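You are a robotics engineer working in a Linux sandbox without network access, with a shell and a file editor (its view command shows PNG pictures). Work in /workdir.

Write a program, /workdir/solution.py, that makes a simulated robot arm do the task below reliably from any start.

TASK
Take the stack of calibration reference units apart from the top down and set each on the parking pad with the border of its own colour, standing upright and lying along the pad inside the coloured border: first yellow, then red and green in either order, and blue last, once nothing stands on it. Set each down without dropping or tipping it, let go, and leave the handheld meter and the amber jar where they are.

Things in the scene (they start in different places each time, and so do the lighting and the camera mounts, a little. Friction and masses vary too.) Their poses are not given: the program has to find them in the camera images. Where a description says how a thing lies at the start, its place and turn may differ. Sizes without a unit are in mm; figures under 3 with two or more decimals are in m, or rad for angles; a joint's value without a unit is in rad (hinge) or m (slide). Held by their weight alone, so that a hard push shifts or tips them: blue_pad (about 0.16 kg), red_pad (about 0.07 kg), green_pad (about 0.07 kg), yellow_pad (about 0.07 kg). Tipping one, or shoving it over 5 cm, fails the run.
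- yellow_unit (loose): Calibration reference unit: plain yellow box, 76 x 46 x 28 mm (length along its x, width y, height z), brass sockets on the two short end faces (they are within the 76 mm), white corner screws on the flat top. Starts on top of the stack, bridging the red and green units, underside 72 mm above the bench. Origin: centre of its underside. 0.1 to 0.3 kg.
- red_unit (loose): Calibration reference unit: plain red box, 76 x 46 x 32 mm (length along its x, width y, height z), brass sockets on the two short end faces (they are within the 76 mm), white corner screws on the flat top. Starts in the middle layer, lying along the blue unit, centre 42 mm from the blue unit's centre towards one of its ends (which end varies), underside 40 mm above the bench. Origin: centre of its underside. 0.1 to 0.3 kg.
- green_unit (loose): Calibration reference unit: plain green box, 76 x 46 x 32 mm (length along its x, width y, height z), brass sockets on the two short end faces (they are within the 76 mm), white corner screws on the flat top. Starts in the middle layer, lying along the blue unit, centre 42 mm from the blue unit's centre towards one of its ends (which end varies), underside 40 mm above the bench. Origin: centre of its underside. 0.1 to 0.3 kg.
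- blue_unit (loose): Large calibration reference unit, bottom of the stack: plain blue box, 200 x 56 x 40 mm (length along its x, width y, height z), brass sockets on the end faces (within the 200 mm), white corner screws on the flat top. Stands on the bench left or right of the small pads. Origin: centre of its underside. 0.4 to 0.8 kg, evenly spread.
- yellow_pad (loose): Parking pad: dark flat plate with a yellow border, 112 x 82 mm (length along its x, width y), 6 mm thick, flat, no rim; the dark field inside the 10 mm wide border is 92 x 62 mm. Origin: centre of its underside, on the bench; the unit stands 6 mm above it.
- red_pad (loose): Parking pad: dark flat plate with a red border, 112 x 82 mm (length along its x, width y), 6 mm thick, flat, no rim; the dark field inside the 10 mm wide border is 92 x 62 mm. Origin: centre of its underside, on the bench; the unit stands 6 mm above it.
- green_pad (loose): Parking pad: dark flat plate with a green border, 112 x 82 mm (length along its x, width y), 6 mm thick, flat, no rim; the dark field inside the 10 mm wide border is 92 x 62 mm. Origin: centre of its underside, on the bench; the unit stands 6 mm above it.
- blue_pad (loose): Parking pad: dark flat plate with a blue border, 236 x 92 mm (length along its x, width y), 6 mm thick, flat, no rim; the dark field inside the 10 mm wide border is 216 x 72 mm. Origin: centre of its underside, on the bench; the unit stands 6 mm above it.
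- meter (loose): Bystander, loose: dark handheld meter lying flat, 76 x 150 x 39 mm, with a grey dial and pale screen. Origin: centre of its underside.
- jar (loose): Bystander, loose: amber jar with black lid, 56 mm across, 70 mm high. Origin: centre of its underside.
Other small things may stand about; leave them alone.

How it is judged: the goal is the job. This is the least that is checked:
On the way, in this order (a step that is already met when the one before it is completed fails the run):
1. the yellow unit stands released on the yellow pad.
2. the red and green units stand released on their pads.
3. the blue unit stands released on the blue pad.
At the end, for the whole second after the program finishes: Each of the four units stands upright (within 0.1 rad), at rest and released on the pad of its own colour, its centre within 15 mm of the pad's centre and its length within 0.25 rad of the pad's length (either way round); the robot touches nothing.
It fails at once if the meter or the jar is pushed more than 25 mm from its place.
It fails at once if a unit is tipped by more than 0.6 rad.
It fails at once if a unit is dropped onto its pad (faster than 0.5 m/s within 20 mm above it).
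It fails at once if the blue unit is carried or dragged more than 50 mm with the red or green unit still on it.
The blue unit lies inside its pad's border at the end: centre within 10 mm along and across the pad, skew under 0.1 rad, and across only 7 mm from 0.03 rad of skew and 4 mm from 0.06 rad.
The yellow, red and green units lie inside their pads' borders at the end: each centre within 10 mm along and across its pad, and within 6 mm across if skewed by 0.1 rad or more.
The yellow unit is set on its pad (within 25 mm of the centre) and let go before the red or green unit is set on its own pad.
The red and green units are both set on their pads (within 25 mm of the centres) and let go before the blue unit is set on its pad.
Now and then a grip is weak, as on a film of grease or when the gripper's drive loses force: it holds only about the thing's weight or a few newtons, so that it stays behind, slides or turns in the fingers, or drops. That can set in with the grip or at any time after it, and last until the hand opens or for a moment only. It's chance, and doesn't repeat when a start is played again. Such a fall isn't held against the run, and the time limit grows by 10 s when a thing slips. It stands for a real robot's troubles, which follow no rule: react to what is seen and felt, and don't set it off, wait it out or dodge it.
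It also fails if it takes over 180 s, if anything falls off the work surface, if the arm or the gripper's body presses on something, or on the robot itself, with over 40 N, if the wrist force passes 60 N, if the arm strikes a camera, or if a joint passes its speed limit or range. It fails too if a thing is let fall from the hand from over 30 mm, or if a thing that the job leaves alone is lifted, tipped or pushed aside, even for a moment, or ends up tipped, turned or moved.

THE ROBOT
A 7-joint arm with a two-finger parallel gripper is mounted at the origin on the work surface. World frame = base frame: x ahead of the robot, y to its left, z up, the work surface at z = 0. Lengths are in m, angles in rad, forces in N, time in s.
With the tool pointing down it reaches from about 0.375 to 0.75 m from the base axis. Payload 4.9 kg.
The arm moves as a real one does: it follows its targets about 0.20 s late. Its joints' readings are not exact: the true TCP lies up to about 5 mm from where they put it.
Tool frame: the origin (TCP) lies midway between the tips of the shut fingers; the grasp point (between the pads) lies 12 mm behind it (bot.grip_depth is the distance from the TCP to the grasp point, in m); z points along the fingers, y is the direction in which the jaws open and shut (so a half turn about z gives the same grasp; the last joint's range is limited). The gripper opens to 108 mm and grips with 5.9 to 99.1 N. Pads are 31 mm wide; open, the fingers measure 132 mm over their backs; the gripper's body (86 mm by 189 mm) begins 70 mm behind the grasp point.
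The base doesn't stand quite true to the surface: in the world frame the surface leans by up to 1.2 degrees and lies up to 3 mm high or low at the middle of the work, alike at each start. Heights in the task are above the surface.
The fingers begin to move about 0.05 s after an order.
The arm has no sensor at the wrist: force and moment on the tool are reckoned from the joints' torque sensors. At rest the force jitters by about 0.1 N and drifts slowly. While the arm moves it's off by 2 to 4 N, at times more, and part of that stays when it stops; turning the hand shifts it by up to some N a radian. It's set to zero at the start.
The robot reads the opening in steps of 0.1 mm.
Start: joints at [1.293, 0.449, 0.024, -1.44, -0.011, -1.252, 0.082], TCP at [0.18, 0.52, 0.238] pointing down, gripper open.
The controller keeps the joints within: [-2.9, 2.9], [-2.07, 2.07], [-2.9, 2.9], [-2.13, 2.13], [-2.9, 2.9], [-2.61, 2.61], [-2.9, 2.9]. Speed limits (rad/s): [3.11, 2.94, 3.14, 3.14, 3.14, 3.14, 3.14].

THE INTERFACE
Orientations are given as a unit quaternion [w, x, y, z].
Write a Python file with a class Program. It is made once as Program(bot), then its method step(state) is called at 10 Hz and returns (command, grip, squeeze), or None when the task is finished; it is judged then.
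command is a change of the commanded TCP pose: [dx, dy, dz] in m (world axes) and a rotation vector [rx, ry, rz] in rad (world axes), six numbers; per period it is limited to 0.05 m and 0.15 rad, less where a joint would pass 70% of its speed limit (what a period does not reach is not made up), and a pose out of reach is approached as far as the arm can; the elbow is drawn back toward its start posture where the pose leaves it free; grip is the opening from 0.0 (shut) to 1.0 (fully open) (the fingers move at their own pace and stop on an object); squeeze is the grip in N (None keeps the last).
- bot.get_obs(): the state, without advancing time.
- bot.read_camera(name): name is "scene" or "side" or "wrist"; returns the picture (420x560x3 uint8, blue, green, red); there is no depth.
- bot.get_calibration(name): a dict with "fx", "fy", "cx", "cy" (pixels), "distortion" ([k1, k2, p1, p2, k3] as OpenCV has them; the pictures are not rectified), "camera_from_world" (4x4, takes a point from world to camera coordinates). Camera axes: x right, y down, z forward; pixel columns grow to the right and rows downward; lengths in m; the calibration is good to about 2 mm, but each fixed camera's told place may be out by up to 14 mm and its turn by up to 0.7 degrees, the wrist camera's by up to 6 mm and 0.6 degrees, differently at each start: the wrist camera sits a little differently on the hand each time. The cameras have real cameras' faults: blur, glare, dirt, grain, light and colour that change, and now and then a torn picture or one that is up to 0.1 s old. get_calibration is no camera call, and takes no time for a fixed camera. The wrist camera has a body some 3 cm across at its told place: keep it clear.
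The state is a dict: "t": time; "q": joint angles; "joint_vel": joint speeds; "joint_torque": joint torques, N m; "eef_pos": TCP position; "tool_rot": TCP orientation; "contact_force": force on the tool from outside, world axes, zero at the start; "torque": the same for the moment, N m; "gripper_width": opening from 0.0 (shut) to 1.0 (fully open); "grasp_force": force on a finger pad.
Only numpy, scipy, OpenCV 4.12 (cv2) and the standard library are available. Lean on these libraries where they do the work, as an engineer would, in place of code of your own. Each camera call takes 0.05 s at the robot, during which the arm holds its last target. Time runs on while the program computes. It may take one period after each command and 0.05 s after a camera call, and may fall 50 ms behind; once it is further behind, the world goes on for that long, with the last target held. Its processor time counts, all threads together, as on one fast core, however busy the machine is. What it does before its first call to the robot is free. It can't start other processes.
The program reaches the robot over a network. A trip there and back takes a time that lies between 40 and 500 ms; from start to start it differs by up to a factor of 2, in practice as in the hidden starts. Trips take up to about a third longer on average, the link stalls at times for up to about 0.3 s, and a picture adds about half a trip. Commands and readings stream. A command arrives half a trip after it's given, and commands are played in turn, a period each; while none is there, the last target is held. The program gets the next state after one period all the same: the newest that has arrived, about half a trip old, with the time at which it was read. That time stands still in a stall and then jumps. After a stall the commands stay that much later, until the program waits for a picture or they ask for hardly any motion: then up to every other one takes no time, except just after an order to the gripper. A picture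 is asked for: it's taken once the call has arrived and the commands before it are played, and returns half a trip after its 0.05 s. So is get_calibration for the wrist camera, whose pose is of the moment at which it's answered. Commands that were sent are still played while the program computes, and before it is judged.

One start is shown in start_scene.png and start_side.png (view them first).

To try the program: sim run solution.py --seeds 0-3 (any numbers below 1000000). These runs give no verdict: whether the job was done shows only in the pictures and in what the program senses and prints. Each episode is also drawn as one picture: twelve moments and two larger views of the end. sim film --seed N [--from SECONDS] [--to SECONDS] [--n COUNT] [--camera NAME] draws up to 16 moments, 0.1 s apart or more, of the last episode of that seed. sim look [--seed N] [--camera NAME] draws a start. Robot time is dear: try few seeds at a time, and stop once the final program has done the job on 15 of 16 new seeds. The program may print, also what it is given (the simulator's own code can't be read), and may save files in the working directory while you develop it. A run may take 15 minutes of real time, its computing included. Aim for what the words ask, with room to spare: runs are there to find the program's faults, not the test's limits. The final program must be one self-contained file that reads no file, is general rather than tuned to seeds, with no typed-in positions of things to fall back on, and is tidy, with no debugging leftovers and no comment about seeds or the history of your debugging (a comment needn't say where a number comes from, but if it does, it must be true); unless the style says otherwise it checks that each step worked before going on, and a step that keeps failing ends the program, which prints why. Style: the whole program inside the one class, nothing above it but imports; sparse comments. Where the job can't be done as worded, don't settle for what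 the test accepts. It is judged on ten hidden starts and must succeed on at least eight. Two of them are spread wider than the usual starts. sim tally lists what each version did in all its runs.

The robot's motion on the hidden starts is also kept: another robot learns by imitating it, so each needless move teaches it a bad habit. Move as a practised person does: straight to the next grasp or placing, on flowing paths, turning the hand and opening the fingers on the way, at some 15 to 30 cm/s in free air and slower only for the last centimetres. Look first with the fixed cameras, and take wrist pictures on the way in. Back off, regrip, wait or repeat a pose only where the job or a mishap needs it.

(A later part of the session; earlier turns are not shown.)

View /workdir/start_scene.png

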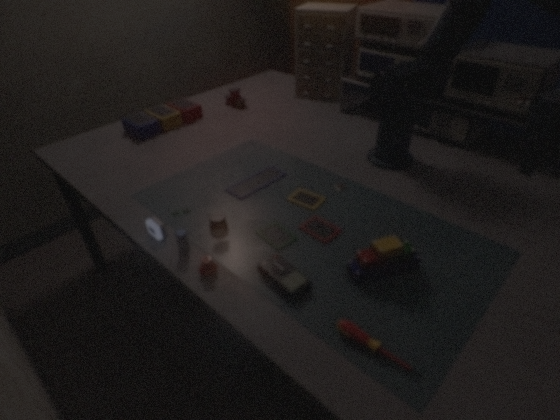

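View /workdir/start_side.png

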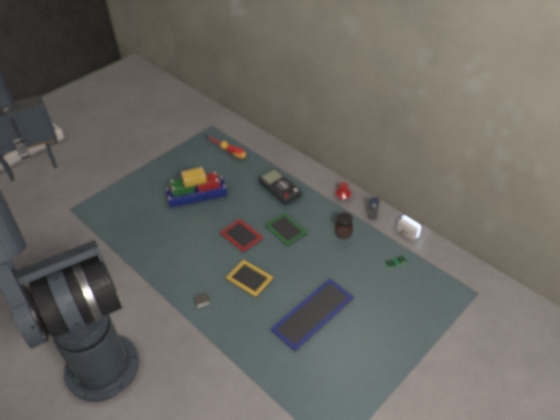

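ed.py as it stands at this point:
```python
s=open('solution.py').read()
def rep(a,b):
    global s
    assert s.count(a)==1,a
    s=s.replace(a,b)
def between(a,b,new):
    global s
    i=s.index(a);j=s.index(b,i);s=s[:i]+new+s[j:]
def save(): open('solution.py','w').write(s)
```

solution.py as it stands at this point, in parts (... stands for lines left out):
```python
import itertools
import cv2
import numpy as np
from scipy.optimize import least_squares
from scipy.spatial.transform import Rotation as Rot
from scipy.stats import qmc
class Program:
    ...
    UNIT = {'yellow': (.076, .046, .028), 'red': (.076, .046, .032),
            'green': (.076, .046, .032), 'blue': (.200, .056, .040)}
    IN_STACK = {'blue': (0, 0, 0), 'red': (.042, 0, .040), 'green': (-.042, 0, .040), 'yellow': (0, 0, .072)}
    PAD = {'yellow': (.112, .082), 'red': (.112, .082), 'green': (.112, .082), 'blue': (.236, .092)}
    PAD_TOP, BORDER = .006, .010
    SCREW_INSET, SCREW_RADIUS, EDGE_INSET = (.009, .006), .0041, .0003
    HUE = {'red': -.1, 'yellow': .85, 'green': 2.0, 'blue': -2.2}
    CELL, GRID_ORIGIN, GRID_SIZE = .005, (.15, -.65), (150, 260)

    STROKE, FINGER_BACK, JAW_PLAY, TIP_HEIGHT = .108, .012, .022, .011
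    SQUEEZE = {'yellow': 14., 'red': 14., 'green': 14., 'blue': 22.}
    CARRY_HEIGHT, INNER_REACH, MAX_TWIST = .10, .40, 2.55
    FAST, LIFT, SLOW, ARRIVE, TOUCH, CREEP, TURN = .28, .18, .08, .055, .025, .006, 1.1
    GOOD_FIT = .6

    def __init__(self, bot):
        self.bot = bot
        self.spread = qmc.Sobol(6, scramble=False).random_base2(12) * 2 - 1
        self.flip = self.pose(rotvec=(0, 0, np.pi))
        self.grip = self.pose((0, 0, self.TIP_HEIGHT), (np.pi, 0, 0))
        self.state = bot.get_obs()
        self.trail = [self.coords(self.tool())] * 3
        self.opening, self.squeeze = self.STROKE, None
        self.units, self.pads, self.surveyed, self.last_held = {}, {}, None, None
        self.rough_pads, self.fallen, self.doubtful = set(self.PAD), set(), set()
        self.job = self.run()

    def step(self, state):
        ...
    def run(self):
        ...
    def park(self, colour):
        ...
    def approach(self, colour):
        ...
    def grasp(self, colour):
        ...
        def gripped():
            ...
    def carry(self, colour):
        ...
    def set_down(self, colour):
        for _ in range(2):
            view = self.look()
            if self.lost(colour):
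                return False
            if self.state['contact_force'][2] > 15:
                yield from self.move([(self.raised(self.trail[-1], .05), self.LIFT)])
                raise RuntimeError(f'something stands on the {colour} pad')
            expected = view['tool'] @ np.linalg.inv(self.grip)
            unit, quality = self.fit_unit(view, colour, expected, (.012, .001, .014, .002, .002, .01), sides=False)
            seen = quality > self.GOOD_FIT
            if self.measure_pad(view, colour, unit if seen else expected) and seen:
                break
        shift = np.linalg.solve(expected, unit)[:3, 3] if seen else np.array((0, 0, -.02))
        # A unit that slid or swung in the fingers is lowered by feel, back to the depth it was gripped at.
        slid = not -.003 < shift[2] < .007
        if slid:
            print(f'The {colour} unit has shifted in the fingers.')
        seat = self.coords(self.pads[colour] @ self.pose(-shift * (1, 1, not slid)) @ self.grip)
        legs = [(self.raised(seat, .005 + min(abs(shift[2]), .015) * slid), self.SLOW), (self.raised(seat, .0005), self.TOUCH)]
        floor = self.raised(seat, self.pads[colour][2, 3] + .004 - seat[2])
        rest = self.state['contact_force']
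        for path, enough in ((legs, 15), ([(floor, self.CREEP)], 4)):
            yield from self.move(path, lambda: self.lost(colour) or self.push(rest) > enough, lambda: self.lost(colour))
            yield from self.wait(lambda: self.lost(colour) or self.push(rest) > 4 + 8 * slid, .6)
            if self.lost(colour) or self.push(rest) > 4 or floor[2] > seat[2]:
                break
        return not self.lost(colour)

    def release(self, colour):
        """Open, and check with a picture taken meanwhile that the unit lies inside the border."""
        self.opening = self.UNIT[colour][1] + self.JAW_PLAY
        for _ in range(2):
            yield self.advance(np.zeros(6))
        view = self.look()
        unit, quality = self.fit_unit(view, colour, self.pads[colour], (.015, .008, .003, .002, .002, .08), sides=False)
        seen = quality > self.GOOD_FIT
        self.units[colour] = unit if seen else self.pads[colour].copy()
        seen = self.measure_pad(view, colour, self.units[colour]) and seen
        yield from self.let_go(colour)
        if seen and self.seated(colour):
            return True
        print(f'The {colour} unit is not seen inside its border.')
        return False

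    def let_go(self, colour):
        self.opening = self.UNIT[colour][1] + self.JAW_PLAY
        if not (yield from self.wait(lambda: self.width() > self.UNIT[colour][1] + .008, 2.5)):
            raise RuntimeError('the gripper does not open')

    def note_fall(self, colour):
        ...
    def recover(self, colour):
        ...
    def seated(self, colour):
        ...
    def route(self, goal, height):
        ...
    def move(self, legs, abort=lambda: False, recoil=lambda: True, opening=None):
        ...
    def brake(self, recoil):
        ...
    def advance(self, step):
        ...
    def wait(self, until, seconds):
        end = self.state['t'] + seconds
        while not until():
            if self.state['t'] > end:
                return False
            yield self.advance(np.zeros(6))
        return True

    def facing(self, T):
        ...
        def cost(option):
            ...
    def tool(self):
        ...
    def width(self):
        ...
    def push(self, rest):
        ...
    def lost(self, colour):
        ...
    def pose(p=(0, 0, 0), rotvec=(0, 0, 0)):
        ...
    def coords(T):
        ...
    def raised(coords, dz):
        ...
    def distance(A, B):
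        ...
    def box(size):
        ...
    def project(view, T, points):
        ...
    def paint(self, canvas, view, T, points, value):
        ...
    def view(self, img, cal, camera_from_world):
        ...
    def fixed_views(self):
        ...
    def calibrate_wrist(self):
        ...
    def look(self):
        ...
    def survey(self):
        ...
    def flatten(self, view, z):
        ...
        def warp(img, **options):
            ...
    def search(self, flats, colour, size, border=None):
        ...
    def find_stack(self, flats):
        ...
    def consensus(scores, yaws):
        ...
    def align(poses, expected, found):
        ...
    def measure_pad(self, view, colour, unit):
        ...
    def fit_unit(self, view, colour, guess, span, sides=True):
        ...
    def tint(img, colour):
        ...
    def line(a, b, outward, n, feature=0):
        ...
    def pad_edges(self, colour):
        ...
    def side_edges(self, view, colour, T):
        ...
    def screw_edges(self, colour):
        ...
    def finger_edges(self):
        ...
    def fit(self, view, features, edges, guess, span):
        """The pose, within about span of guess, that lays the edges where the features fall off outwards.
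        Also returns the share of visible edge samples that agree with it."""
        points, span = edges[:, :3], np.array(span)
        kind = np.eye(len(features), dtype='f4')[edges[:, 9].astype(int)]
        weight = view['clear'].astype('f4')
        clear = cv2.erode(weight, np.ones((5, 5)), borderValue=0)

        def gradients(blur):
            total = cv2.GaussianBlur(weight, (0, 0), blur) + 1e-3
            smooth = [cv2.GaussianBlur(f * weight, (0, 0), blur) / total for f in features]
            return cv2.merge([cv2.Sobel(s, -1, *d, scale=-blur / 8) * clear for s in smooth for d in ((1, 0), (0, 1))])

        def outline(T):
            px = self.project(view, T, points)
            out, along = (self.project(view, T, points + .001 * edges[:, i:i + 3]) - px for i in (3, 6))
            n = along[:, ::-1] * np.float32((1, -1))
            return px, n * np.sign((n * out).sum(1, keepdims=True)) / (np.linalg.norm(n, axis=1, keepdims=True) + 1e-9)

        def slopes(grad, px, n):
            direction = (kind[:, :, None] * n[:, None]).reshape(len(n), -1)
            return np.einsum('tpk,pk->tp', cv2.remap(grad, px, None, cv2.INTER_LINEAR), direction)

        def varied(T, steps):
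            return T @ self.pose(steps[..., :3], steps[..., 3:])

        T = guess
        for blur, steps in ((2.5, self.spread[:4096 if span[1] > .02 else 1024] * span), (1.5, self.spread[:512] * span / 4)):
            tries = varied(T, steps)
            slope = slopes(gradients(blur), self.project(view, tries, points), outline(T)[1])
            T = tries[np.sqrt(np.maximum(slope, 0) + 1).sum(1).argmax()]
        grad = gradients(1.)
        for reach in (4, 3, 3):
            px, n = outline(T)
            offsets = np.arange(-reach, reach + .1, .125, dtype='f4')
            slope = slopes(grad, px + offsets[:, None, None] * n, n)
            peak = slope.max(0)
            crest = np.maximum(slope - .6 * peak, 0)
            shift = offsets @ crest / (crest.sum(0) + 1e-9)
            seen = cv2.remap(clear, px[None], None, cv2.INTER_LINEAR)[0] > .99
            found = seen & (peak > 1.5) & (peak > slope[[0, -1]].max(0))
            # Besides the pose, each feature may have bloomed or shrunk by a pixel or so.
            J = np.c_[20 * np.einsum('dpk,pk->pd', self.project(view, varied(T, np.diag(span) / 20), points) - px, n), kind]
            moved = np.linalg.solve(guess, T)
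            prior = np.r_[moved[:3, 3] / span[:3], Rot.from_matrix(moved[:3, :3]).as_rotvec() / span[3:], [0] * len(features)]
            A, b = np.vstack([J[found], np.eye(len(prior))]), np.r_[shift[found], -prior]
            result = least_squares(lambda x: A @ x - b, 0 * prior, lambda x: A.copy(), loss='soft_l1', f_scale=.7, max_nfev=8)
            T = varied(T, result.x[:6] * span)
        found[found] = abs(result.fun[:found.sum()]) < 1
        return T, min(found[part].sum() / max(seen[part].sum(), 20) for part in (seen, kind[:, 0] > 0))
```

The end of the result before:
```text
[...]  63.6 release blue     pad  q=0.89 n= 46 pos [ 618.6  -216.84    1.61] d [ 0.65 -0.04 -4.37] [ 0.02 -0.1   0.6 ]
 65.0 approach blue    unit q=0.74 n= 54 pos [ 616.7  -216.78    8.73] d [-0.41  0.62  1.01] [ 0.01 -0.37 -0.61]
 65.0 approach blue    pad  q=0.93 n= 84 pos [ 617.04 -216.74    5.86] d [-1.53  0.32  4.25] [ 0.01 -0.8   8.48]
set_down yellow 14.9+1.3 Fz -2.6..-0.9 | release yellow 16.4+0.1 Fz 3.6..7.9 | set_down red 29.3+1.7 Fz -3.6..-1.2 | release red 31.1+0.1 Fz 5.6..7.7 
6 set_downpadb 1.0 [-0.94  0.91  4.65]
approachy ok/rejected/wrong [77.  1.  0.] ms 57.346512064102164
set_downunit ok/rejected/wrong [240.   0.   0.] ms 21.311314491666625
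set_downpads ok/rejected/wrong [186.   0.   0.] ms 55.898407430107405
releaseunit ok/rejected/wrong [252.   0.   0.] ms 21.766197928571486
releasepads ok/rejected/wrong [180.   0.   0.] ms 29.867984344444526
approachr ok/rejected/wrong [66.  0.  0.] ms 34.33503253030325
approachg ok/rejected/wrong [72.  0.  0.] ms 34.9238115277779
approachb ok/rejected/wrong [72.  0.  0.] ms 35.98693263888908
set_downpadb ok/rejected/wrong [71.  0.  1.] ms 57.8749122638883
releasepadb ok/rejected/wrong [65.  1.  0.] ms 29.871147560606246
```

```bash
cd /workdir; python3 - <<'E'
from ed import *
rep("'blue': 22.}","'blue': 18.}")
rep("""        for _ in range(2):
            yield self.advance(np.zeros(6))
        view = self.look()""","""        yield self.advance(np.zeros(6))
        view = self.look()""")
rep("self.UNIT[colour][1] + .008, 2.5","self.UNIT[colour][1] + .003, 2.5")
rep("""        if seen and self.seated(colour):
            return True
""","""        if seen and self.seated(colour):
            print(f'The {colour} unit is parked, {1000 * self.distance(self.units[colour], self.pads[colour]):.1f} mm off centre.')
            return True
""")
rep("        self.spread =","        self.spread =")
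save()
E
sed -n 1,330p solution.py; awk 'length>130' solution.py
```

```text
import itertools

import cv2
import numpy as np
from scipy.optimize import least_squares
from scipy.spatial.transform import Rotation as Rot
from scipy.stats import qmc


class Program:
    """Unstacks the calibration units onto their pads. Poses are 4x4; a pad's origin is on its top."""

    UNIT = {'yellow': (.076, .046, .028), 'red': (.076, .046, .032),
            'green': (.076, .046, .032), 'blue': (.200, .056, .040)}
    IN_STACK = {'blue': (0, 0, 0), 'red': (.042, 0, .040), 'green': (-.042, 0, .040), 'yellow': (0, 0, .072)}
    PAD = {'yellow': (.112, .082), 'red': (.112, .082), 'green': (.112, .082), 'blue': (.236, .092)}
    PAD_TOP, BORDER = .006, .010
    SCREW_INSET, SCREW_RADIUS, EDGE_INSET = (.009, .006), .0041, .0003
    HUE = {'red': -.1, 'yellow': .85, 'green': 2.0, 'blue': -2.2}
    CELL, GRID_ORIGIN, GRID_SIZE = .005, (.15, -.65), (150, 260)

    STROKE, FINGER_BACK, JAW_PLAY, TIP_HEIGHT = .108, .012, .022, .011
    SQUEEZE = {'yellow': 14., 'red': 14., 'green': 14., 'blue': 18.}
    CARRY_HEIGHT, INNER_REACH, MAX_TWIST = .10, .40, 2.55
    FAST, LIFT, SLOW, ARRIVE, TOUCH, CREEP, TURN = .28, .18, .08, .055, .025, .006, 1.1
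    GOOD_FIT = .6

    def __init__(self, bot):
        self.bot = bot
        self.spread = qmc.Sobol(6, scramble=False).random_base2(12) * 2 - 1
        self.flip = self.pose(rotvec=(0, 0, np.pi))
        self.grip = self.pose((0, 0, self.TIP_HEIGHT), (np.pi, 0, 0))
        self.state = bot.get_obs()
        self.trail = [self.coords(self.tool())] * 3
        self.opening, self.squeeze = self.STROKE, None
        self.units, self.pads, self.surveyed, self.last_held = {}, {}, None, None
        self.rough_pads, self.fallen, self.doubtful = set(self.PAD), set(), set()
        self.job = self.run()

    def step(self, state):
        self.state = state
        try:
            command = next(self.job, None)
        except RuntimeError as error:
            print('Stopped:', error)
            return None
        return None if command is None else (command, self.opening / self.STROKE, self.squeeze)

    # The job

    def run(self):
        self.calibrate_wrist()
        self.survey()
        yield from self.park('yellow')
        middle = sorted(('red', 'green'), key=lambda c: self.distance(self.units[c], self.tool()))
        for colour in (*middle, 'blue'):
            yield from self.park(colour)
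        while self.doubtful:
            yield from self.park(self.doubtful.pop())
        yield from self.move([(self.raised(self.trail[-1], .08), self.LIFT)])
        print('All four units are parked.')

    def park(self, colour):
        for _ in range(6):
            if not (yield from self.approach(colour)):
                continue
            if self.seated(colour):
                return
            if not (yield from self.grasp(colour)):
                continue
            if not ((yield from self.carry(colour)) and (yield from self.set_down(colour))):
                self.note_fall(colour)
            elif (yield from self.release(colour)):
                return
        raise RuntimeError(f'the {colour} unit is not on its pad after six tries')

    def approach(self, colour):
        """Bring the open hand over a unit and measure it."""
        if colour in self.fallen and not (yield from self.recover(colour)):
            return False
        _, width, height = self.UNIT[colour]
        unit = self.facing(self.units[colour])
        hover = self.raised(self.coords(unit @ self.grip), height - self.TIP_HEIGHT + .04)
        yield from self.move(self.route(hover, self.CARRY_HEIGHT), opening=width + self.JAW_PLAY)
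        depth, tilt = (.016, .15) if colour in self.fallen else (.008, .002)
        for doubt in (.015 if self.surveyed is None else .03, .035):
            view = self.look()
            found, quality = self.fit_unit(view, colour, unit, (doubt, doubt, depth, tilt, tilt, .16))
            if quality > self.GOOD_FIT:
                if self.surveyed is not None:
                    self.align([*self.units.values(), *self.pads.values()], self.surveyed, found)
                    self.surveyed = None
                self.units[colour] = found
                self.fallen.discard(colour)
                if self.distance(found, self.pads[colour]) < .02:
                    self.measure_pad(view, colour, found)
                return True
        print(f'The {colour} unit is not where it was expected.')
        self.fallen.add(colour)
        return False

    def grasp(self, colour):
        _, width, height = self.UNIT[colour]
        target = self.coords(self.units[colour] @ self.grip)
        above = self.coords(self.units[colour] @ self.pose((0, 0, height + .008 - self.TIP_HEIGHT)) @ self.grip)
        rest = self.state['contact_force']
        if not (yield from self.move([(above, .12), (target, self.SLOW)], abort=lambda: self.push(rest) > 15)):
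            print(f'The fingers met something beside the {colour} unit.')
            self.fallen.add(colour)
            return False
        self.opening, self.squeeze = 0., self.SQUEEZE[colour]

        def gripped():
            return abs(self.width() - width) < .003 and self.state['grasp_force'] > 0

        if (yield from self.wait(gripped, 2.)):
            self.last_held = self.units[colour]
            return True
        print(f'The grasp of the {colour} unit failed.')
        yield from self.let_go(colour)
        self.fallen.add(colour)
        return False

    def carry(self, colour):
        self.pads[colour] = self.facing(self.pads[colour])
        # The fingertips stop higher than the unit's top would be if it fell onto the pad.
        hover = self.raised(self.coords(self.pads[colour] @ self.grip), self.UNIT[colour][2] - self.TIP_HEIGHT + .006)
        return (yield from self.move(self.route(hover, self.CARRY_HEIGHT + self.TIP_HEIGHT), abort=lambda: self.lost(colour)))

    def set_down(self, colour):
        for _ in range(2):
            view = self.look()
            if self.lost(colour):
                return False
            if self.state['contact_force'][2] > 15:
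                yield from self.move([(self.raised(self.trail[-1], .05), self.LIFT)])
                raise RuntimeError(f'something stands on the {colour} pad')
            expected = view['tool'] @ np.linalg.inv(self.grip)
            unit, quality = self.fit_unit(view, colour, expected, (.012, .001, .014, .002, .002, .01), sides=False)
            seen = quality > self.GOOD_FIT
            if self.measure_pad(view, colour, unit if seen else expected) and seen:
                break
        shift = np.linalg.solve(expected, unit)[:3, 3] if seen else np.array((0, 0, -.02))
        # A unit that slid or swung in the fingers is lowered by feel, back to the depth it was gripped at.
        slid = not -.003 < shift[2] < .007
        if slid:
            print(f'The {colour} unit has shifted in the fingers.')
        seat = self.coords(self.pads[colour] @ self.pose(-shift * (1, 1, not slid)) @ self.grip)
        legs = [(self.raised(seat, .005 + min(abs(shift[2]), .015) * slid), self.SLOW), (self.raised(seat, .0005), self.TOUCH)]
        floor = self.raised(seat, self.pads[colour][2, 3] + .004 - seat[2])
        rest = self.state['contact_force']
        for path, enough in ((legs, 15), ([(floor, self.CREEP)], 4)):
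            yield from self.move(path, lambda: self.lost(colour) or self.push(rest) > enough, lambda: self.lost(colour))
            yield from self.wait(lambda: self.lost(colour) or self.push(rest) > 4 + 8 * slid, .6)
            if self.lost(colour) or self.push(rest) > 4 or floor[2] > seat[2]:
                break
        return not self.lost(colour)

    def release(self, colour):
        """Open, and check with a picture taken meanwhile that the unit lies inside the border."""
        self.opening = self.UNIT[colour][1] + self.JAW_PLAY
        yield self.advance(np.zeros(6))
        view = self.look()
        unit, quality = self.fit_unit(view, colour, self.pads[colour], (.015, .008, .003, .002, .002, .08), sides=False)
        seen = quality > self.GOOD_FIT
        self.units[colour] = unit if seen else self.pads[colour].copy()
        seen = self.measure_pad(view, colour, self.units[colour]) and seen
        yield from self.let_go(colour)
        if seen and self.seated(colour):
            print(f'The {colour} unit is parked, {1000 * self.distance(self.units[colour], self.pads[colour]):.1f} mm off centre.')
            return True
        print(f'The {colour} unit is not seen inside its border.')
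        return False

    def let_go(self, colour):
        self.opening = self.UNIT[colour][1] + self.JAW_PLAY
        if not (yield from self.wait(lambda: self.width() > self.UNIT[colour][1] + .003, 2.5)):
            raise RuntimeError('the gripper does not open')

    def note_fall(self, colour):
        print(f'The {colour} unit slipped out of the fingers.')
        self.opening = self.UNIT[colour][1] + self.JAW_PLAY
        if (abs(self.last_held - self.units[colour])[:3, 3] > (.01, .01, .05)).any():
            self.units[colour] = self.last_held
            self.fallen.add(colour)
        self.doubtful |= {c for c in self.UNIT if c != colour and self.seated(c)
                          and self.distance(self.units[c], self.units[colour]) < .08 + self.UNIT[colour][0] / 2}

    def recover(self, colour):
        """Find a unit that may lie anywhere: from above its last known place, else with the fixed cameras."""
        size = self.UNIT[colour]
        above = np.r_[self.units[colour][:2, 3], .20, np.pi, 0, self.trail[-1][5]]
        yield from self.move(self.route(above, self.CARRY_HEIGHT), opening=self.STROKE)
        view = self.look()
        fits = []
        for support in (0, .035, .07):
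            top, _ = self.search([self.flatten(view, support + size[2])], colour, size)
            unit = self.facing(top @ self.pose((0, 0, -size[2])))
            for span in ((.015, .012, .02, .2, .3, .15), (.005, .005, .01, .15, .15, .05)):
                unit, quality = self.fit_unit(view, colour, unit, span)
            fits.append((quality, unit))
        quality, self.units[colour] = max(fits, key=lambda f: f[0])
        if quality > self.GOOD_FIT:
            return True
        self.units[colour], _ = self.search([self.flatten(v, size[2]) for v in self.fixed_views()], colour, size)
        return False

    def seated(self, colour):
        if colour in self.rough_pads:
            return False
        base = self.box(self.UNIT[colour])[::2]
        T = np.linalg.solve(self.pads[colour], self.units[colour])
        limit = np.r_[np.array(self.PAD[colour]) / 2 - self.BORDER - .002, .01]
        return bool((abs(base @ T[:3, :3].T + T[:3, 3]) < limit).all())

    # Motion: commanded poses are x, y, z, roll, pitch, yaw

    def route(self, goal, height):
        """Up to a safe height, across (clear of the base), and straight down to the goal."""
        here = self.trail[-1]
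        if np.linalg.norm((goal - here)[:2]) < .02 and abs(goal[5] - here[5]) < .3:
            ease = (here - goal) * .012 / max(np.linalg.norm((here - goal)[:3]), .012)
            return [(goal + ease, self.LIFT), (goal, self.ARRIVE)]
        start = self.raised(here, max(height - here[2], 0))
        end = self.raised(goal, max(height - goal[2], .025))
        run = end - start
        nearest = start + run * np.clip(-start[:2] @ run[:2] / (run[:2] @ run[:2] + 1e-9), .2, .8)
        nearest[:2] *= max(1, self.INNER_REACH / np.linalg.norm(nearest[:2]))
        return [(start, self.LIFT), (nearest, self.FAST), (end, self.FAST),
                (self.raised(goal, .012), self.LIFT), (goal, self.ARRIVE)]

    def move(self, legs, abort=lambda: False, recoil=lambda: True, opening=None):
        """Follow (pose, speed) legs with rounded corners; False if cut short by abort."""
        points, times = [self.trail[-1]], [0.]
        for point, speed in legs:
            d = point - points[-1]
            times.append(times[-1] + max(np.linalg.norm(d[:3]) / speed, np.linalg.norm(d[3:]) / self.TURN, 1e-6))
            points.append(point)
        ticks = np.linspace(0, times[-1], max(round(times[-1] * 10), 1) + 1)
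        window = np.hanning(7)[1:-1] / 3
        steps = np.column_stack([np.convolve(np.diff(np.interp(ticks, times, p)), window) for p in np.transpose(points)])
        for i, step in enumerate(steps):
            if abort():
                yield from self.brake(recoil())
                return False
            if opening is not None and i >= min(8, len(steps) // 2):
                self.opening = opening
            yield self.advance(step)
        return True

    def brake(self, recoil):
        """Run out a level move; stop a descent at once, and on recoil take back what is still under way."""
        last = self.trail[-1] - self.trail[-2]
        if last[2] > -.0005 or self.trail[-1][2] > self.CARRY_HEIGHT:
            for share in (.7, .4, .15):
                yield self.advance(last * share * (1, 1, last[2] > 0, 1, 1, 1))
        elif recoil:
            yield self.advance(self.raised(np.zeros(6), min(self.state['eef_pos'][2] - self.trail[-1][2], .02)))

    def advance(self, step):
        old, new = self.trail[-1], self.trail[-1] + step
        self.trail = self.trail[1:] + [new]
        return np.r_[step[:3], (Rot.from_euler('xyz', new[3:]) * Rot.from_euler('xyz', old[3:]).inv()).as_rotvec()]

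    def wait(self, until, seconds):
        end = self.state['t'] + seconds
        while not until():
            if self.state['t'] > end:
                return False
            yield self.advance(np.zeros(6))
        return True

    def facing(self, T):
        """T or T half turned, whichever the hand lines up with sooner within the wrist's range."""
        def cost(option):
            yaw = self.coords(option)[5]
            twist = abs(yaw - np.arctan2(T[1, 3], T[0, 3]))
            return abs(yaw - self.trail[-1][5]) + .3 * twist + 10 * (twist > self.MAX_TWIST)
        return min((T, T @ self.flip), key=cost)

    def tool(self):
        return self.pose(self.state['eef_pos'], Rot.from_quat(self.state['tool_rot'], scalar_first=True).as_rotvec())

    def width(self):
        return self.state['gripper_width'] * self.STROKE

    def push(self, rest):
        return self.state['contact_force'][2] - rest[2]

    def lost(self, colour):
        if self.width() > self.UNIT[colour][1] - .005:
            self.last_held = self.tool() @ np.linalg.inv(self.grip)
            return False
        return True

    # Geometry

    @staticmethod
    def pose(p=(0, 0, 0), rotvec=(0, 0, 0)):
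        T = np.zeros(np.shape(p)[:-1] + (4, 4))
        T[..., :3, :3], T[..., :3, 3], T[..., 3, 3] = Rot.from_rotvec(rotvec).as_matrix(), p, 1
        return T

    @staticmethod
    def coords(T):
        roll, pitch, yaw = Rot.from_matrix(T[:3, :3]).as_euler('xyz')
        bearing = np.arctan2(T[1, 3], T[0, 3])
        return np.r_[T[:3, 3], roll % (2 * np.pi), pitch, bearing + (yaw - bearing + np.pi) % (2 * np.pi) - np.pi]

    @staticmethod
    def raised(coords, dz):
        return coords + (0, 0, dz, 0, 0, 0)

    @staticmethod
    def distance(A, B):
        return np.linalg.norm(A[:2, 3] - B[:2, 3])

    @staticmethod
    def box(size):
        return np.array(list(itertools.product((-.5, .5), (-.5, .5), (0, 1)))) * size

    @staticmethod
    def project(view, T, points):
        M = (view['P'] @ T).astype('f4')
        x = M[..., :3] @ points.T.astype('f4') + M[..., 3:]
        return np.ascontiguousarray((x[..., :2, :] / x[..., 2:, :]).swapaxes(-1, -2))

    def paint(self, canvas, view, T, points, value):
        cv2.fillConvexPoly(canvas, cv2.convexHull((self.project(view, T, points) * 16).astype('i4')), value, shift=4)

            print(f'The {colour} unit is parked, {1000 * self.distance(self.units[colour], self.pads[colour]):.1f} mm off centre.')
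```

```bash
cd /workdir; python3 - <<'E'
from ed import *
rep("""            print(f'The {colour} unit is parked, {1000 * self.distance(self.units[colour], self.pads[colour]):.1f} mm off centre.')
""","""            offset = 1000 * self.distance(self.units[colour], self.pads[colour])
            print(f'The {colour} unit is parked, {offset:.1f} mm off centre.')
""")
rep("""        Also returns the share of visible edge samples that agree with it.""","""        Also returns the share of visible edge samples that agree with it: of all, or of the first feature's if lower.""")
save()
E
sim run solution.py --seeds 100-103; sim run solution.py --seeds 104-107
```

```text
seed 100: ran (39.12 s, 0.72 s of it while the program computed)
  peaks (forces smoothed over 0.04 s; joint_speed as a share of its limit): {'wrist_N': 26.7, 'joint_speed': 0.45}
  printed:
    The yellow unit is parked, 0.2 mm off centre.
    The red unit is parked, 1.2 mm off centre.
    The green unit is parked, 0.7 mm off centre.
    The blue unit is parked, 1.3 mm off centre.
    All four units are parked.
seed 101: ran (47.75 s, 0.71 s of it while the program computed)
  peaks (forces smoothed over 0.04 s; joint_speed as a share of its limit): {'wrist_N': 28.54, 'joint_speed': 0.35}
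  printed:
    The yellow unit slipped out of the fingers.
    The yellow unit is parked, 0.8 mm off centre.
    The green unit is parked, 0.4 mm off centre.
    The red unit is parked, 1.0 mm off centre.
    The blue unit is parked, 0.9 mm off centre.
    All four units are parked.
seed 102: ran (39.79 s, 0.58 s of it while the program computed)
  peaks (forces smoothed over 0.04 s; joint_speed as a share of its limit): {'wrist_N': 30.0, 'joint_speed': 0.23}
  printed:
    The yellow unit is parked, 0.6 mm off centre.
    The green unit is parked, 1.1 mm off centre.
    The red unit is parked, 1.7 mm off centre.
    The blue unit is parked, 2.1 mm off centre.
    All four units are parked.
seed 103: ran (41.03 s, 0.48 s of it while the program computed)
  peaks (forces smoothed over 0.04 s; joint_speed as a share of its limit): {'wrist_N': 29.82, 'joint_speed': 0.24}
  printed:
    The yellow unit is parked, 0.5 mm off centre.
    The red unit is parked, 0.5 mm off centre.
    The green unit is parked, 0.8 mm off centre.
    The blue unit is parked, 1.0 mm off centre.
    All four units are parked.
seed 100 drawn, picture: /workdir/pics/film_33_100.png
seed 101 drawn, picture: /workdir/pics/film_33_101.png
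seed 102 drawn, picture: /workdir/pics/film_33_102.png
seed 103 drawn, picture: /workdir/pics/film_33_103.png
4 run
seed 104: ran (51.93 s, 0.86 s of it while the program computed)
  peaks (forces smoothed over 0.04 s; joint_speed as a share of its limit): {'wrist_N': 19.96, 'joint_speed': 0.38}
  printed:
    The yellow unit slipped out of the fingers.
    The yellow unit is parked, 0.5 mm off centre.
    The red unit slipped out of the fingers.
    The red unit is parked, 1.2 mm off centre.
    The green unit is parked, 0.6 mm off centre.
    The blue unit is parked, 1.2 mm off centre.
    All four units are parked.
seed 105: ran (42.66 s, 0.59 s of it while the program computed)
  peaks (forces smoothed over 0.04 s; joint_speed as a share of its limit): {'wrist_N': 26.47, 'joint_speed': 0.31}
  printed:
    The yellow unit is parked, 0.6 mm off centre.
    The red unit is parked, 0.5 mm off centre.
    The green unit is parked, 1.1 mm off centre.
    The blue unit is parked, 0.7 mm off centre.
    All four units are parked.
seed 106: ran (44.22 s, 0.57 s of it while the program computed)
  peaks (forces smoothed over 0.04 s; joint_speed as a share of its limit): {'wrist_N': 24.26, 'joint_speed': 0.43}
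  printed:
    The yellow unit is parked, 0.3 mm off centre.
    The red unit is parked, 0.9 mm off centre.
    The green unit is parked, 0.6 mm off centre.
    The blue unit is parked, 1.4 mm off centre.
    All four units are parked.
seed 107: ran (50.34 s, 0.66 s of it while the program computed)
  peaks (forces smoothed over 0.04 s; joint_speed as a share of its limit): {'wrist_N': 20.44, 'joint_speed': 0.42}
  printed:
    The yellow unit is parked, 1.0 mm off centre.
    The red unit is parked, 1.1 mm off centre.
    The green unit slipped out of the fingers.
    The green unit slipped out of the fingers.
    The green unit is parked, 0.8 mm off centre.
    The blue unit is parked, 0.6 mm off centre.
    All four units are parked.
seed 104 drawn, picture: /workdir/pics/film_37_104.png
seed 105 drawn, picture: /workdir/pics/film_37_105.png
seed 106 drawn, picture: /workdir/pics/film_37_106.png
seed 107 drawn, picture: /workdir/pics/film_37_107.png
4 run
```

```bash
cd /workdir; sim run solution.py --seeds 108-111; sim run solution.py --seeds 112-115
```

View /workdir/pics/film_37_107.png

```text
seed 108: ran (44.93 s, 1.4 s of it while the program computed)
  peaks (forces smoothed over 0.04 s; joint_speed as a share of its limit): {'wrist_N': 17.66, 'joint_speed': 0.27}
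  printed:
    The yellow unit is parked, 0.9 mm off centre.
    The red unit is parked, 1.2 mm off centre.
    The green unit is parked, 0.2 mm off centre.
    The blue unit slipped out of the fingers.
    The blue unit is parked, 1.5 mm off centre.
    All four units are parked.
seed 109: ran (43.23 s, 0.78 s of it while the program computed)
  peaks (forces smoothed over 0.04 s; joint_speed as a share of its limit): {'wrist_N': 19.81, 'joint_speed': 0.27}
  printed:
    The yellow unit is parked, 0.7 mm off centre.
    The red unit is parked, 1.4 mm off centre.
    The green unit is parked, 0.9 mm off centre.
    The blue unit is parked, 1.0 mm off centre.
    All four units are parked.
seed 110: ran (43.66 s, 0.9 s of it while the program computed)
  peaks (forces smoothed over 0.04 s; joint_speed as a share of its limit): {'wrist_N': 29.69, 'joint_speed': 0.45}
  printed:
    The yellow unit is parked, 0.6 mm off centre.
    The green unit has shifted in the fingers.
    The green unit is parked, 0.5 mm off centre.
    The red unit is parked, 1.0 mm off centre.
    The blue unit is parked, 0.5 mm off centre.
    All four units are parked.
seed 111: ran (46.16 s, 0.62 s of it while the program computed)
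  peaks (forces smoothed over 0.04 s; joint_speed as a share of its limit): {'wrist_N': 24.49, 'joint_speed': 0.45}
  printed:
    The yellow unit is parked, 0.5 mm off centre.
    The green unit is parked, 1.6 mm off centre.
    The red unit is parked, 0.6 mm off centre.
    The blue unit is not seen inside its border.
    The blue unit is parked, 0.5 mm off centre.
    All four units are parked.
seed 108 drawn, picture: /workdir/pics/film_41_108.png
seed 109 drawn, picture: /workdir/pics/film_41_109.png
seed 110 drawn, picture: /workdir/pics/film_41_110.png
seed 111 drawn, picture: /workdir/pics/film_41_111.png
4 run
seed 112: ran (46.18 s, 0.91 s of it while the program computed)
  peaks (forces smoothed over 0.04 s; joint_speed as a share of its limit): {'wrist_N': 13.85, 'joint_speed': 0.36}
  printed:
    The yellow unit is parked, 0.7 mm off centre.
    The green unit slipped out of the fingers.
    The green unit is parked, 1.2 mm off centre.
    The red unit is parked, 0.9 mm off centre.
    The blue unit is parked, 0.6 mm off centre.
    All four units are parked.
seed 113: ran (38.47 s, 0.78 s of it while the program computed)
  peaks (forces smoothed over 0.04 s; joint_speed as a share of its limit): {'wrist_N': 28.13, 'joint_speed': 0.34}
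  printed:
    The yellow unit is parked, 0.8 mm off centre.
    The green unit is parked, 0.3 mm off centre.
    The red unit is parked, 0.4 mm off centre.
    The blue unit is parked, 1.4 mm off centre.
    All four units are parked.
seed 114: ran (49.48 s, 0.47 s of it while the program computed)
  peaks (forces smoothed over 0.04 s; joint_speed as a share of its limit): {'wrist_N': 20.59, 'joint_speed': 0.23}
  printed:
    The yellow unit is parked, 0.8 mm off centre.
    The green unit is parked, 1.1 mm off centre.
    The red unit is parked, 0.3 mm off centre.
    The blue unit slipped out of the fingers.
    The blue unit is parked, 2.2 mm off centre.
    All four units are parked.
seed 115: ran (38.88 s, 1.16 s of it while the program computed)
  peaks (forces smoothed over 0.04 s; joint_speed as a share of its limit): {'wrist_N': 29.11, 'joint_speed': 0.35}
  printed:
    The yellow unit is parked, 0.5 mm off centre.
    The green unit is parked, 1.3 mm off centre.
    The red unit is parked, 1.1 mm off centre.
    The blue unit is parked, 0.9 mm off centre.
    All four units are parked.
seed 112 drawn, picture: /workdir/pics/film_45_112.png
seed 113 drawn, picture: /workdir/pics/film_45_113.png
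seed 114 drawn, picture: /workdir/pics/film_45_114.png
seed 115 drawn, picture: /workdir/pics/film_45_115.png
4 run
```

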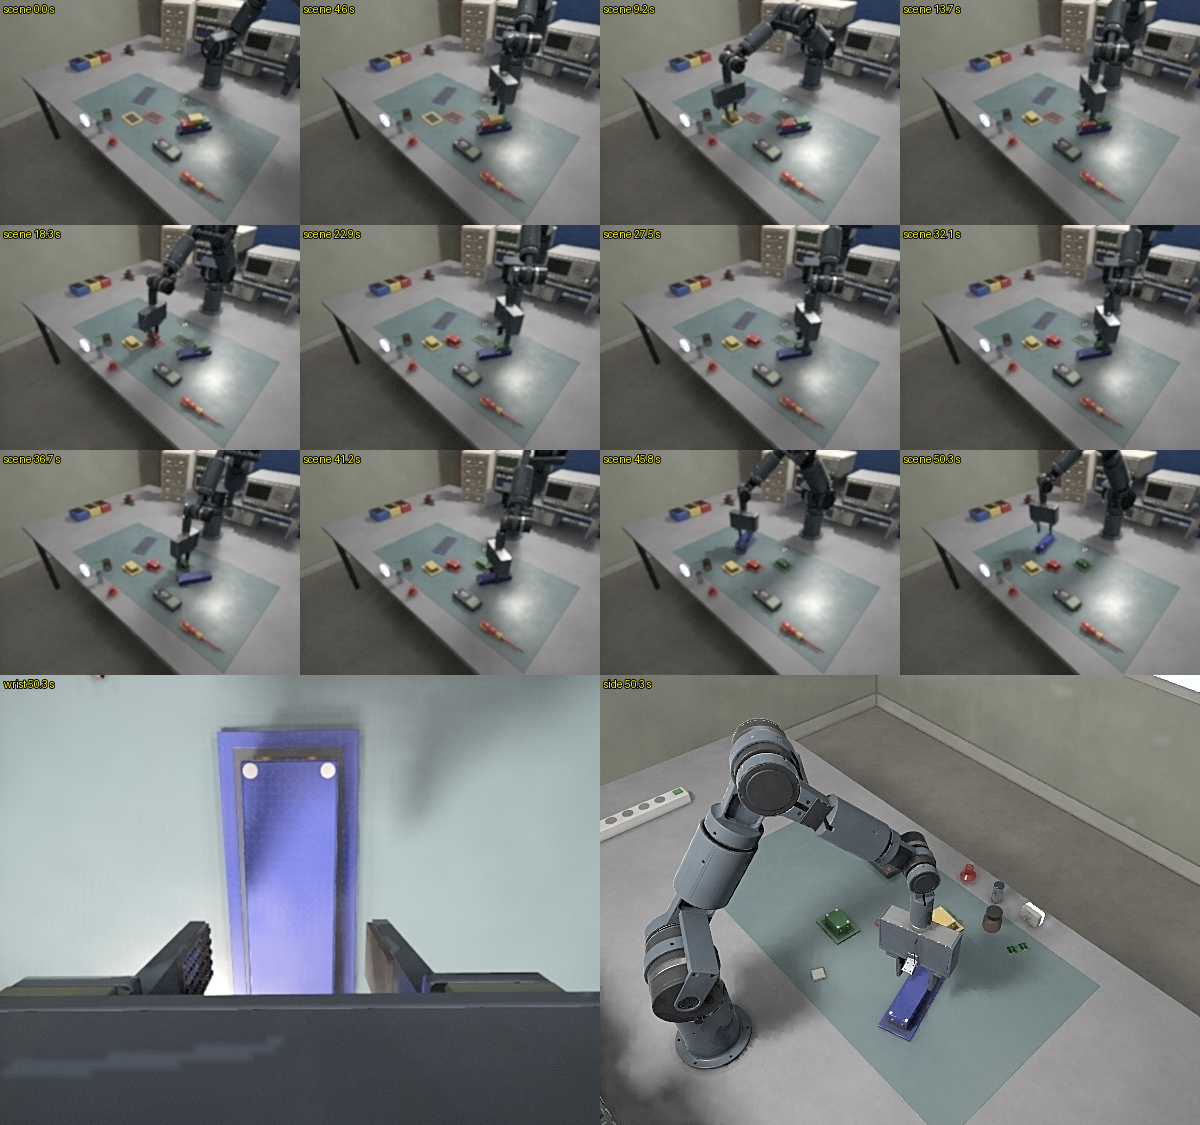

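```bash
cd /workdir; python3 - <<'E'
import cv2,glob,numpy as np
A=[];B=[]
for s in range(100,116):
    i=cv2.imread(glob.glob('pics/film_*_%d.png'%s)[0]);e=i[675:]
    A.append(np.hstack([e[30:330,190:400],e[100:400,680:1080]]));cv2.putText(A[-1],str(s),(5,290),0,.7,(0,255,255),2)
    a,b=i[60:210,60:270],i[510:660,960:1170]
    B.append(cv2.resize(np.hstack([a,cv2.convertScaleAbs(cv2.absdiff(a,b),alpha=3)]),None,fx=1.15,fy=1.15))
cv2.imwrite('m.png',np.vstack([np.hstack(A[k:k+4]) for k in range(0,16,4)]));cv2.imwrite('m2.png',np.vstack([np.hstack(B[k:k+4]) for k in range(0,16,4)]))
E
sim film --seed 111 --from 33 --to 44 --n 16 --camera wrist; sim tally | tail -8
```

View /workdir/m.png

View /workdir/m2.png

```text
picture: /workdir/pics/part_1_111.png
version 4, dev.py: 1 runs, on seeds 5; peak wrist force 60 N, highest fall 0 mm, largest shift of a thing to be left alone 0 mm
version 5, dev.py: 1 runs, on seeds 5; peak wrist force 60 N, highest fall 0 mm, largest shift of a thing to be left alone 0 mm
version 6, dev.py: 2 runs, on seeds 5,7; peak wrist force 29 N, highest fall 0 mm, largest shift of a thing to be left alone 0 mm
version 7, dev.py: 6 runs, on seeds 0,3-4,8,10-11; peak wrist force 36 N, highest fall 1 mm, largest shift of a thing to be left alone 0 mm
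version 8, dev.py: 2 runs, on seeds 0,6; peak wrist force 62 N, highest fall 79 mm, largest shift of a thing to be left alone 0 mm
version 9, dev.py: 1 runs, on seeds 0; peak wrist force 13 N, highest fall 60 mm, largest shift of a thing to be left alone 0 mm
version 10, dev.py: 1 runs, on seeds 9; peak wrist force 16 N, highest fall 0 mm, largest shift of a thing to be left alone 0 mm
version 11, solution.py as it stands: 16 runs, on seeds 100-115; peak wrist force 30 N, highest fall 18 mm, largest shift of a thing to be left alone 0 mm
```

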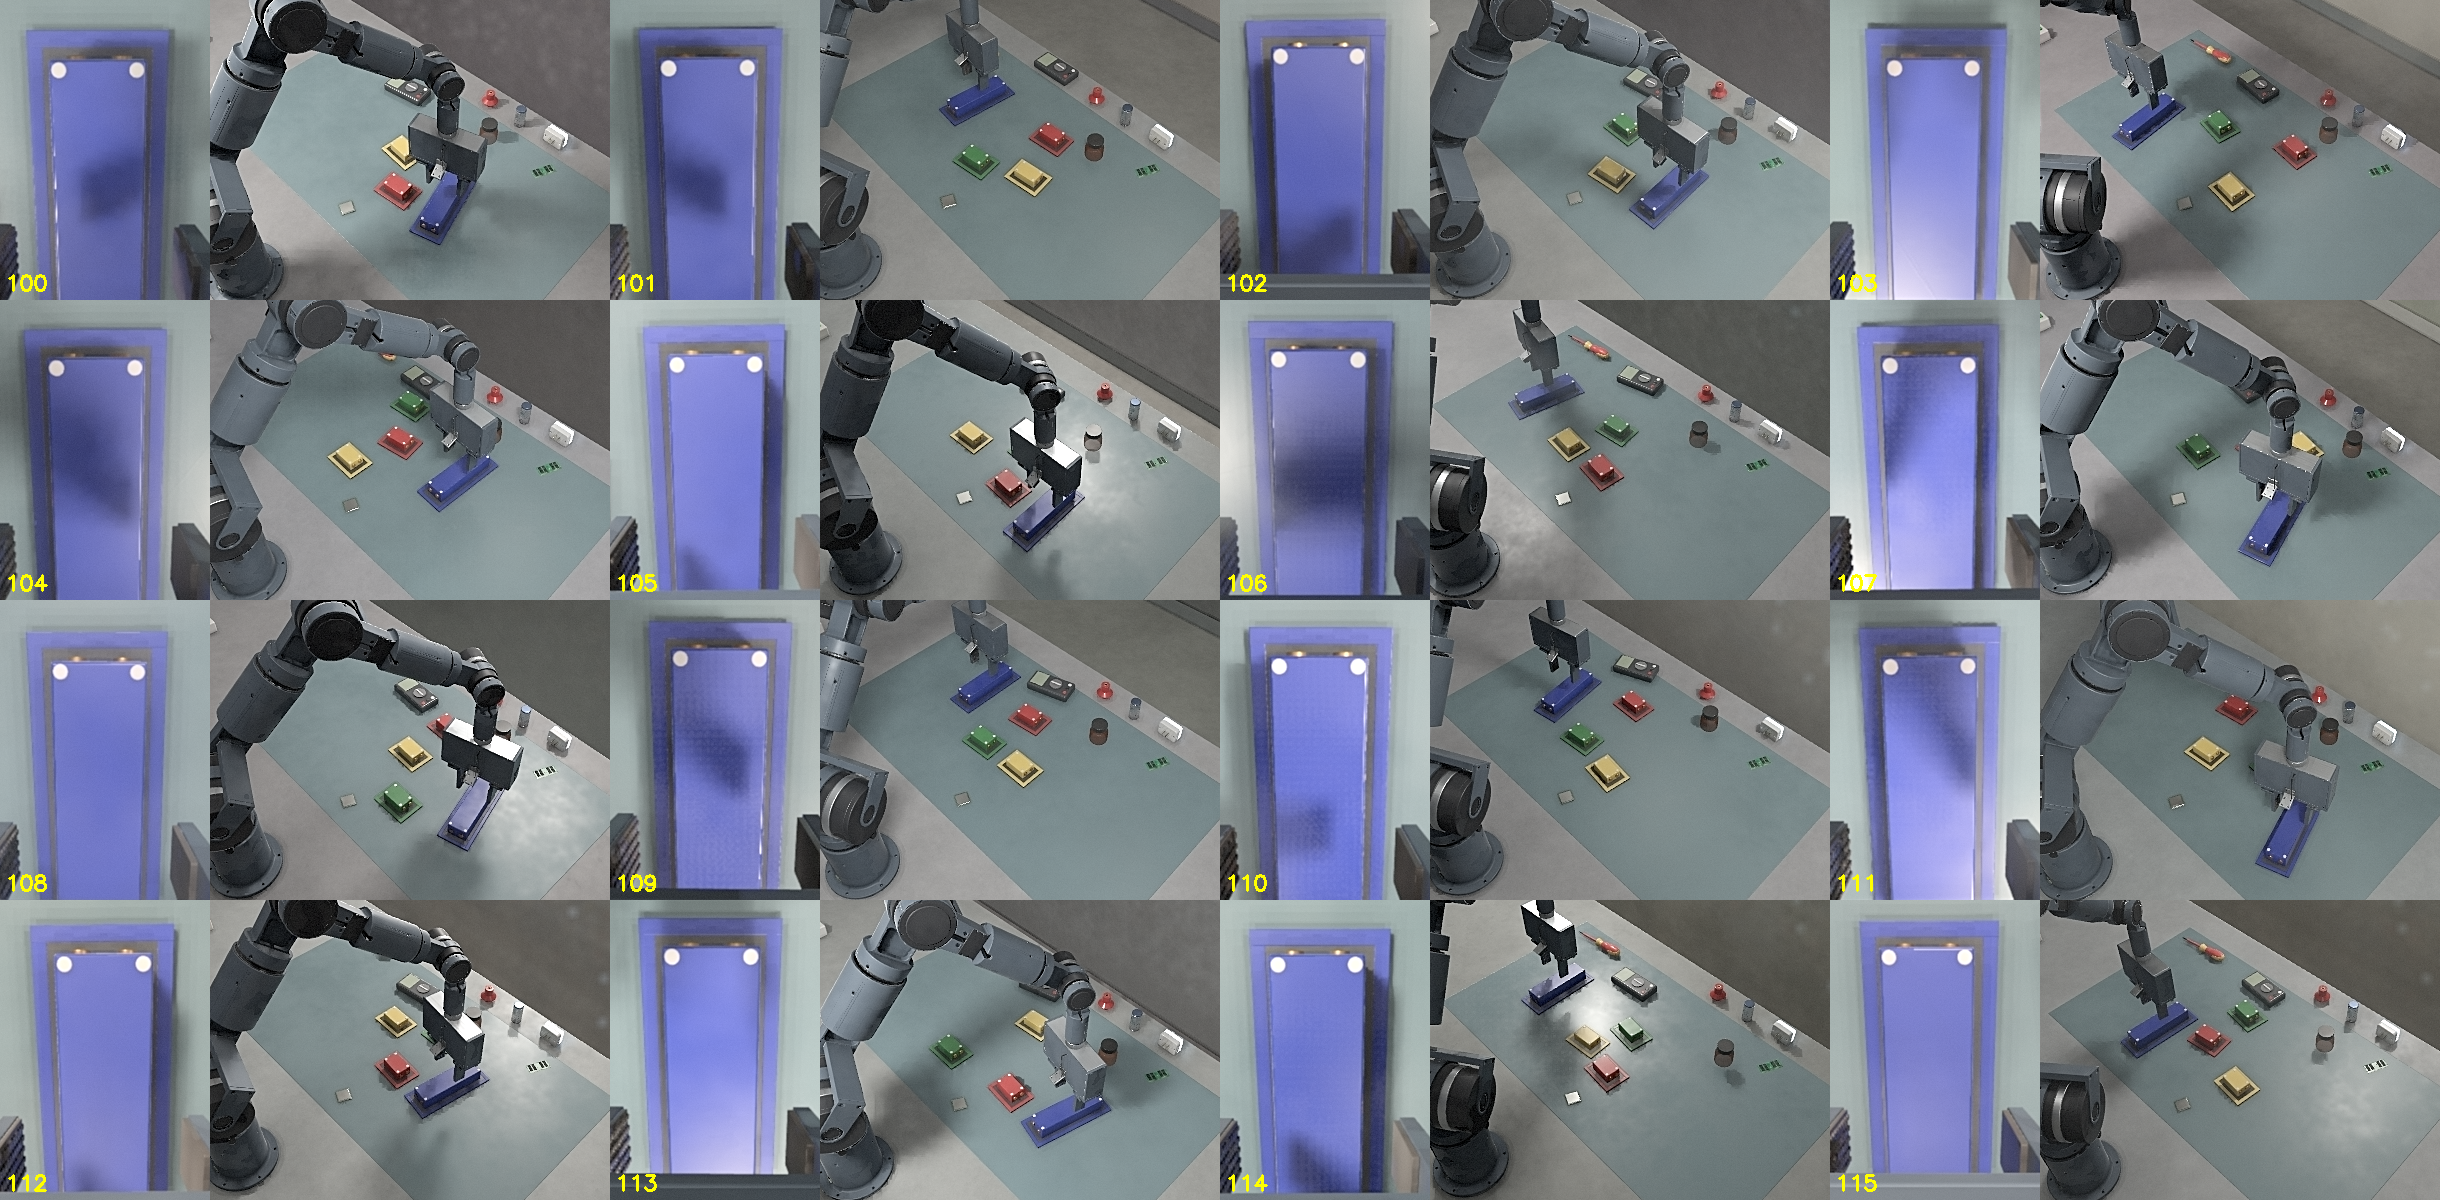

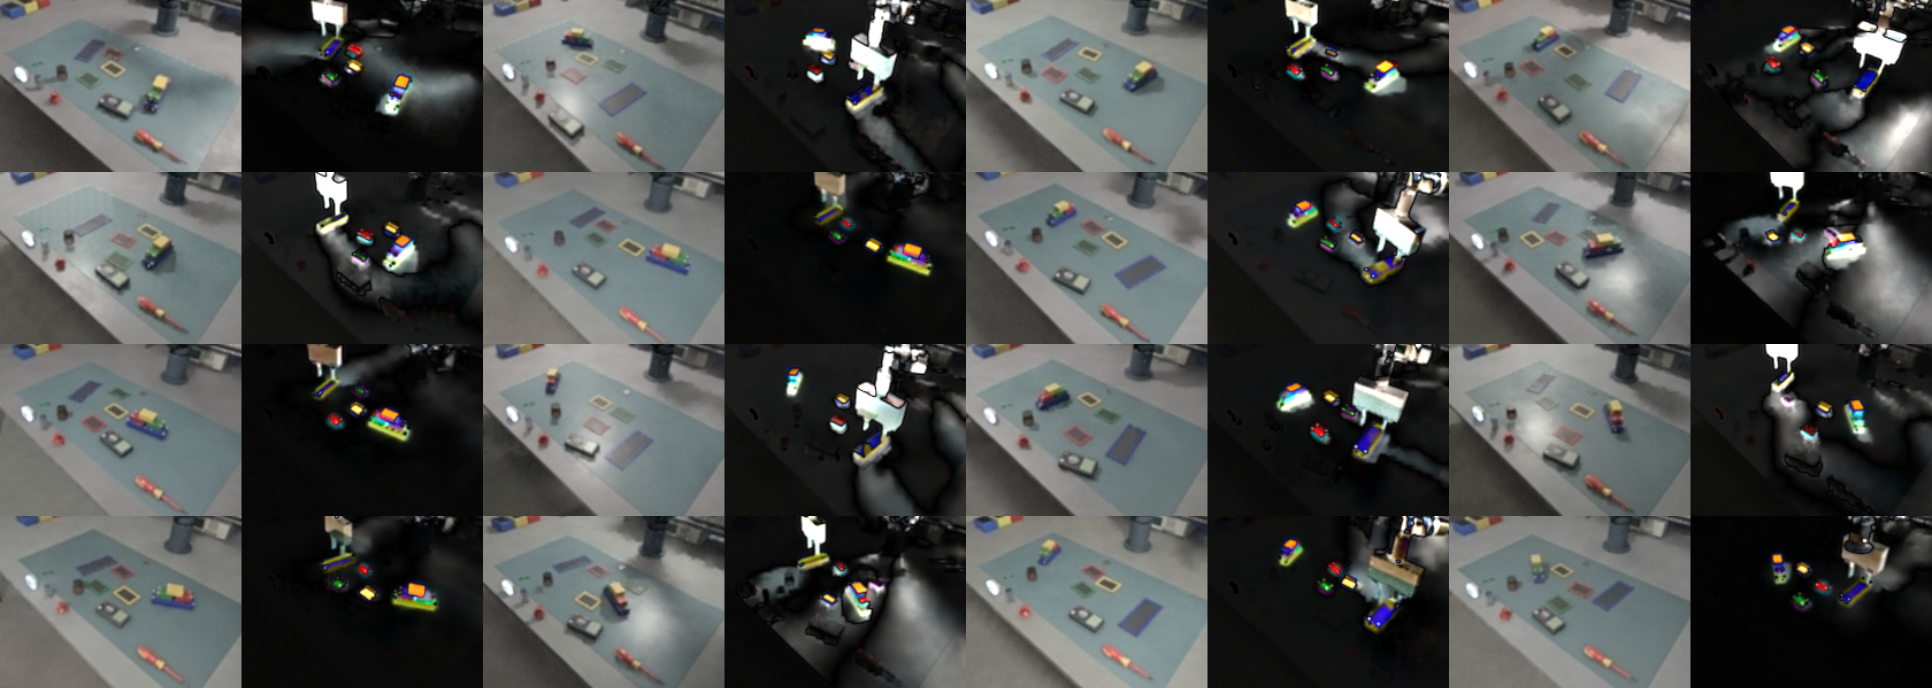

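View /workdir/pics/part_1_111.png

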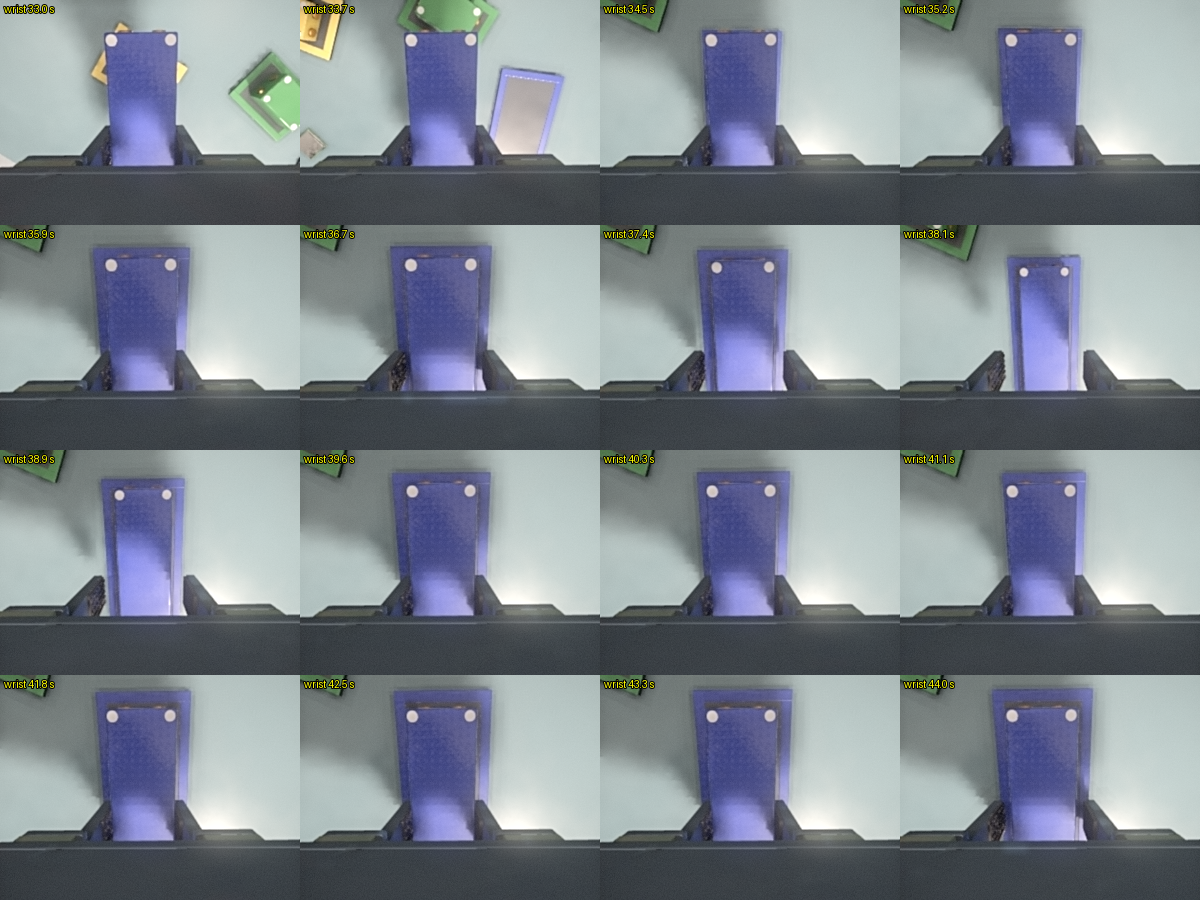

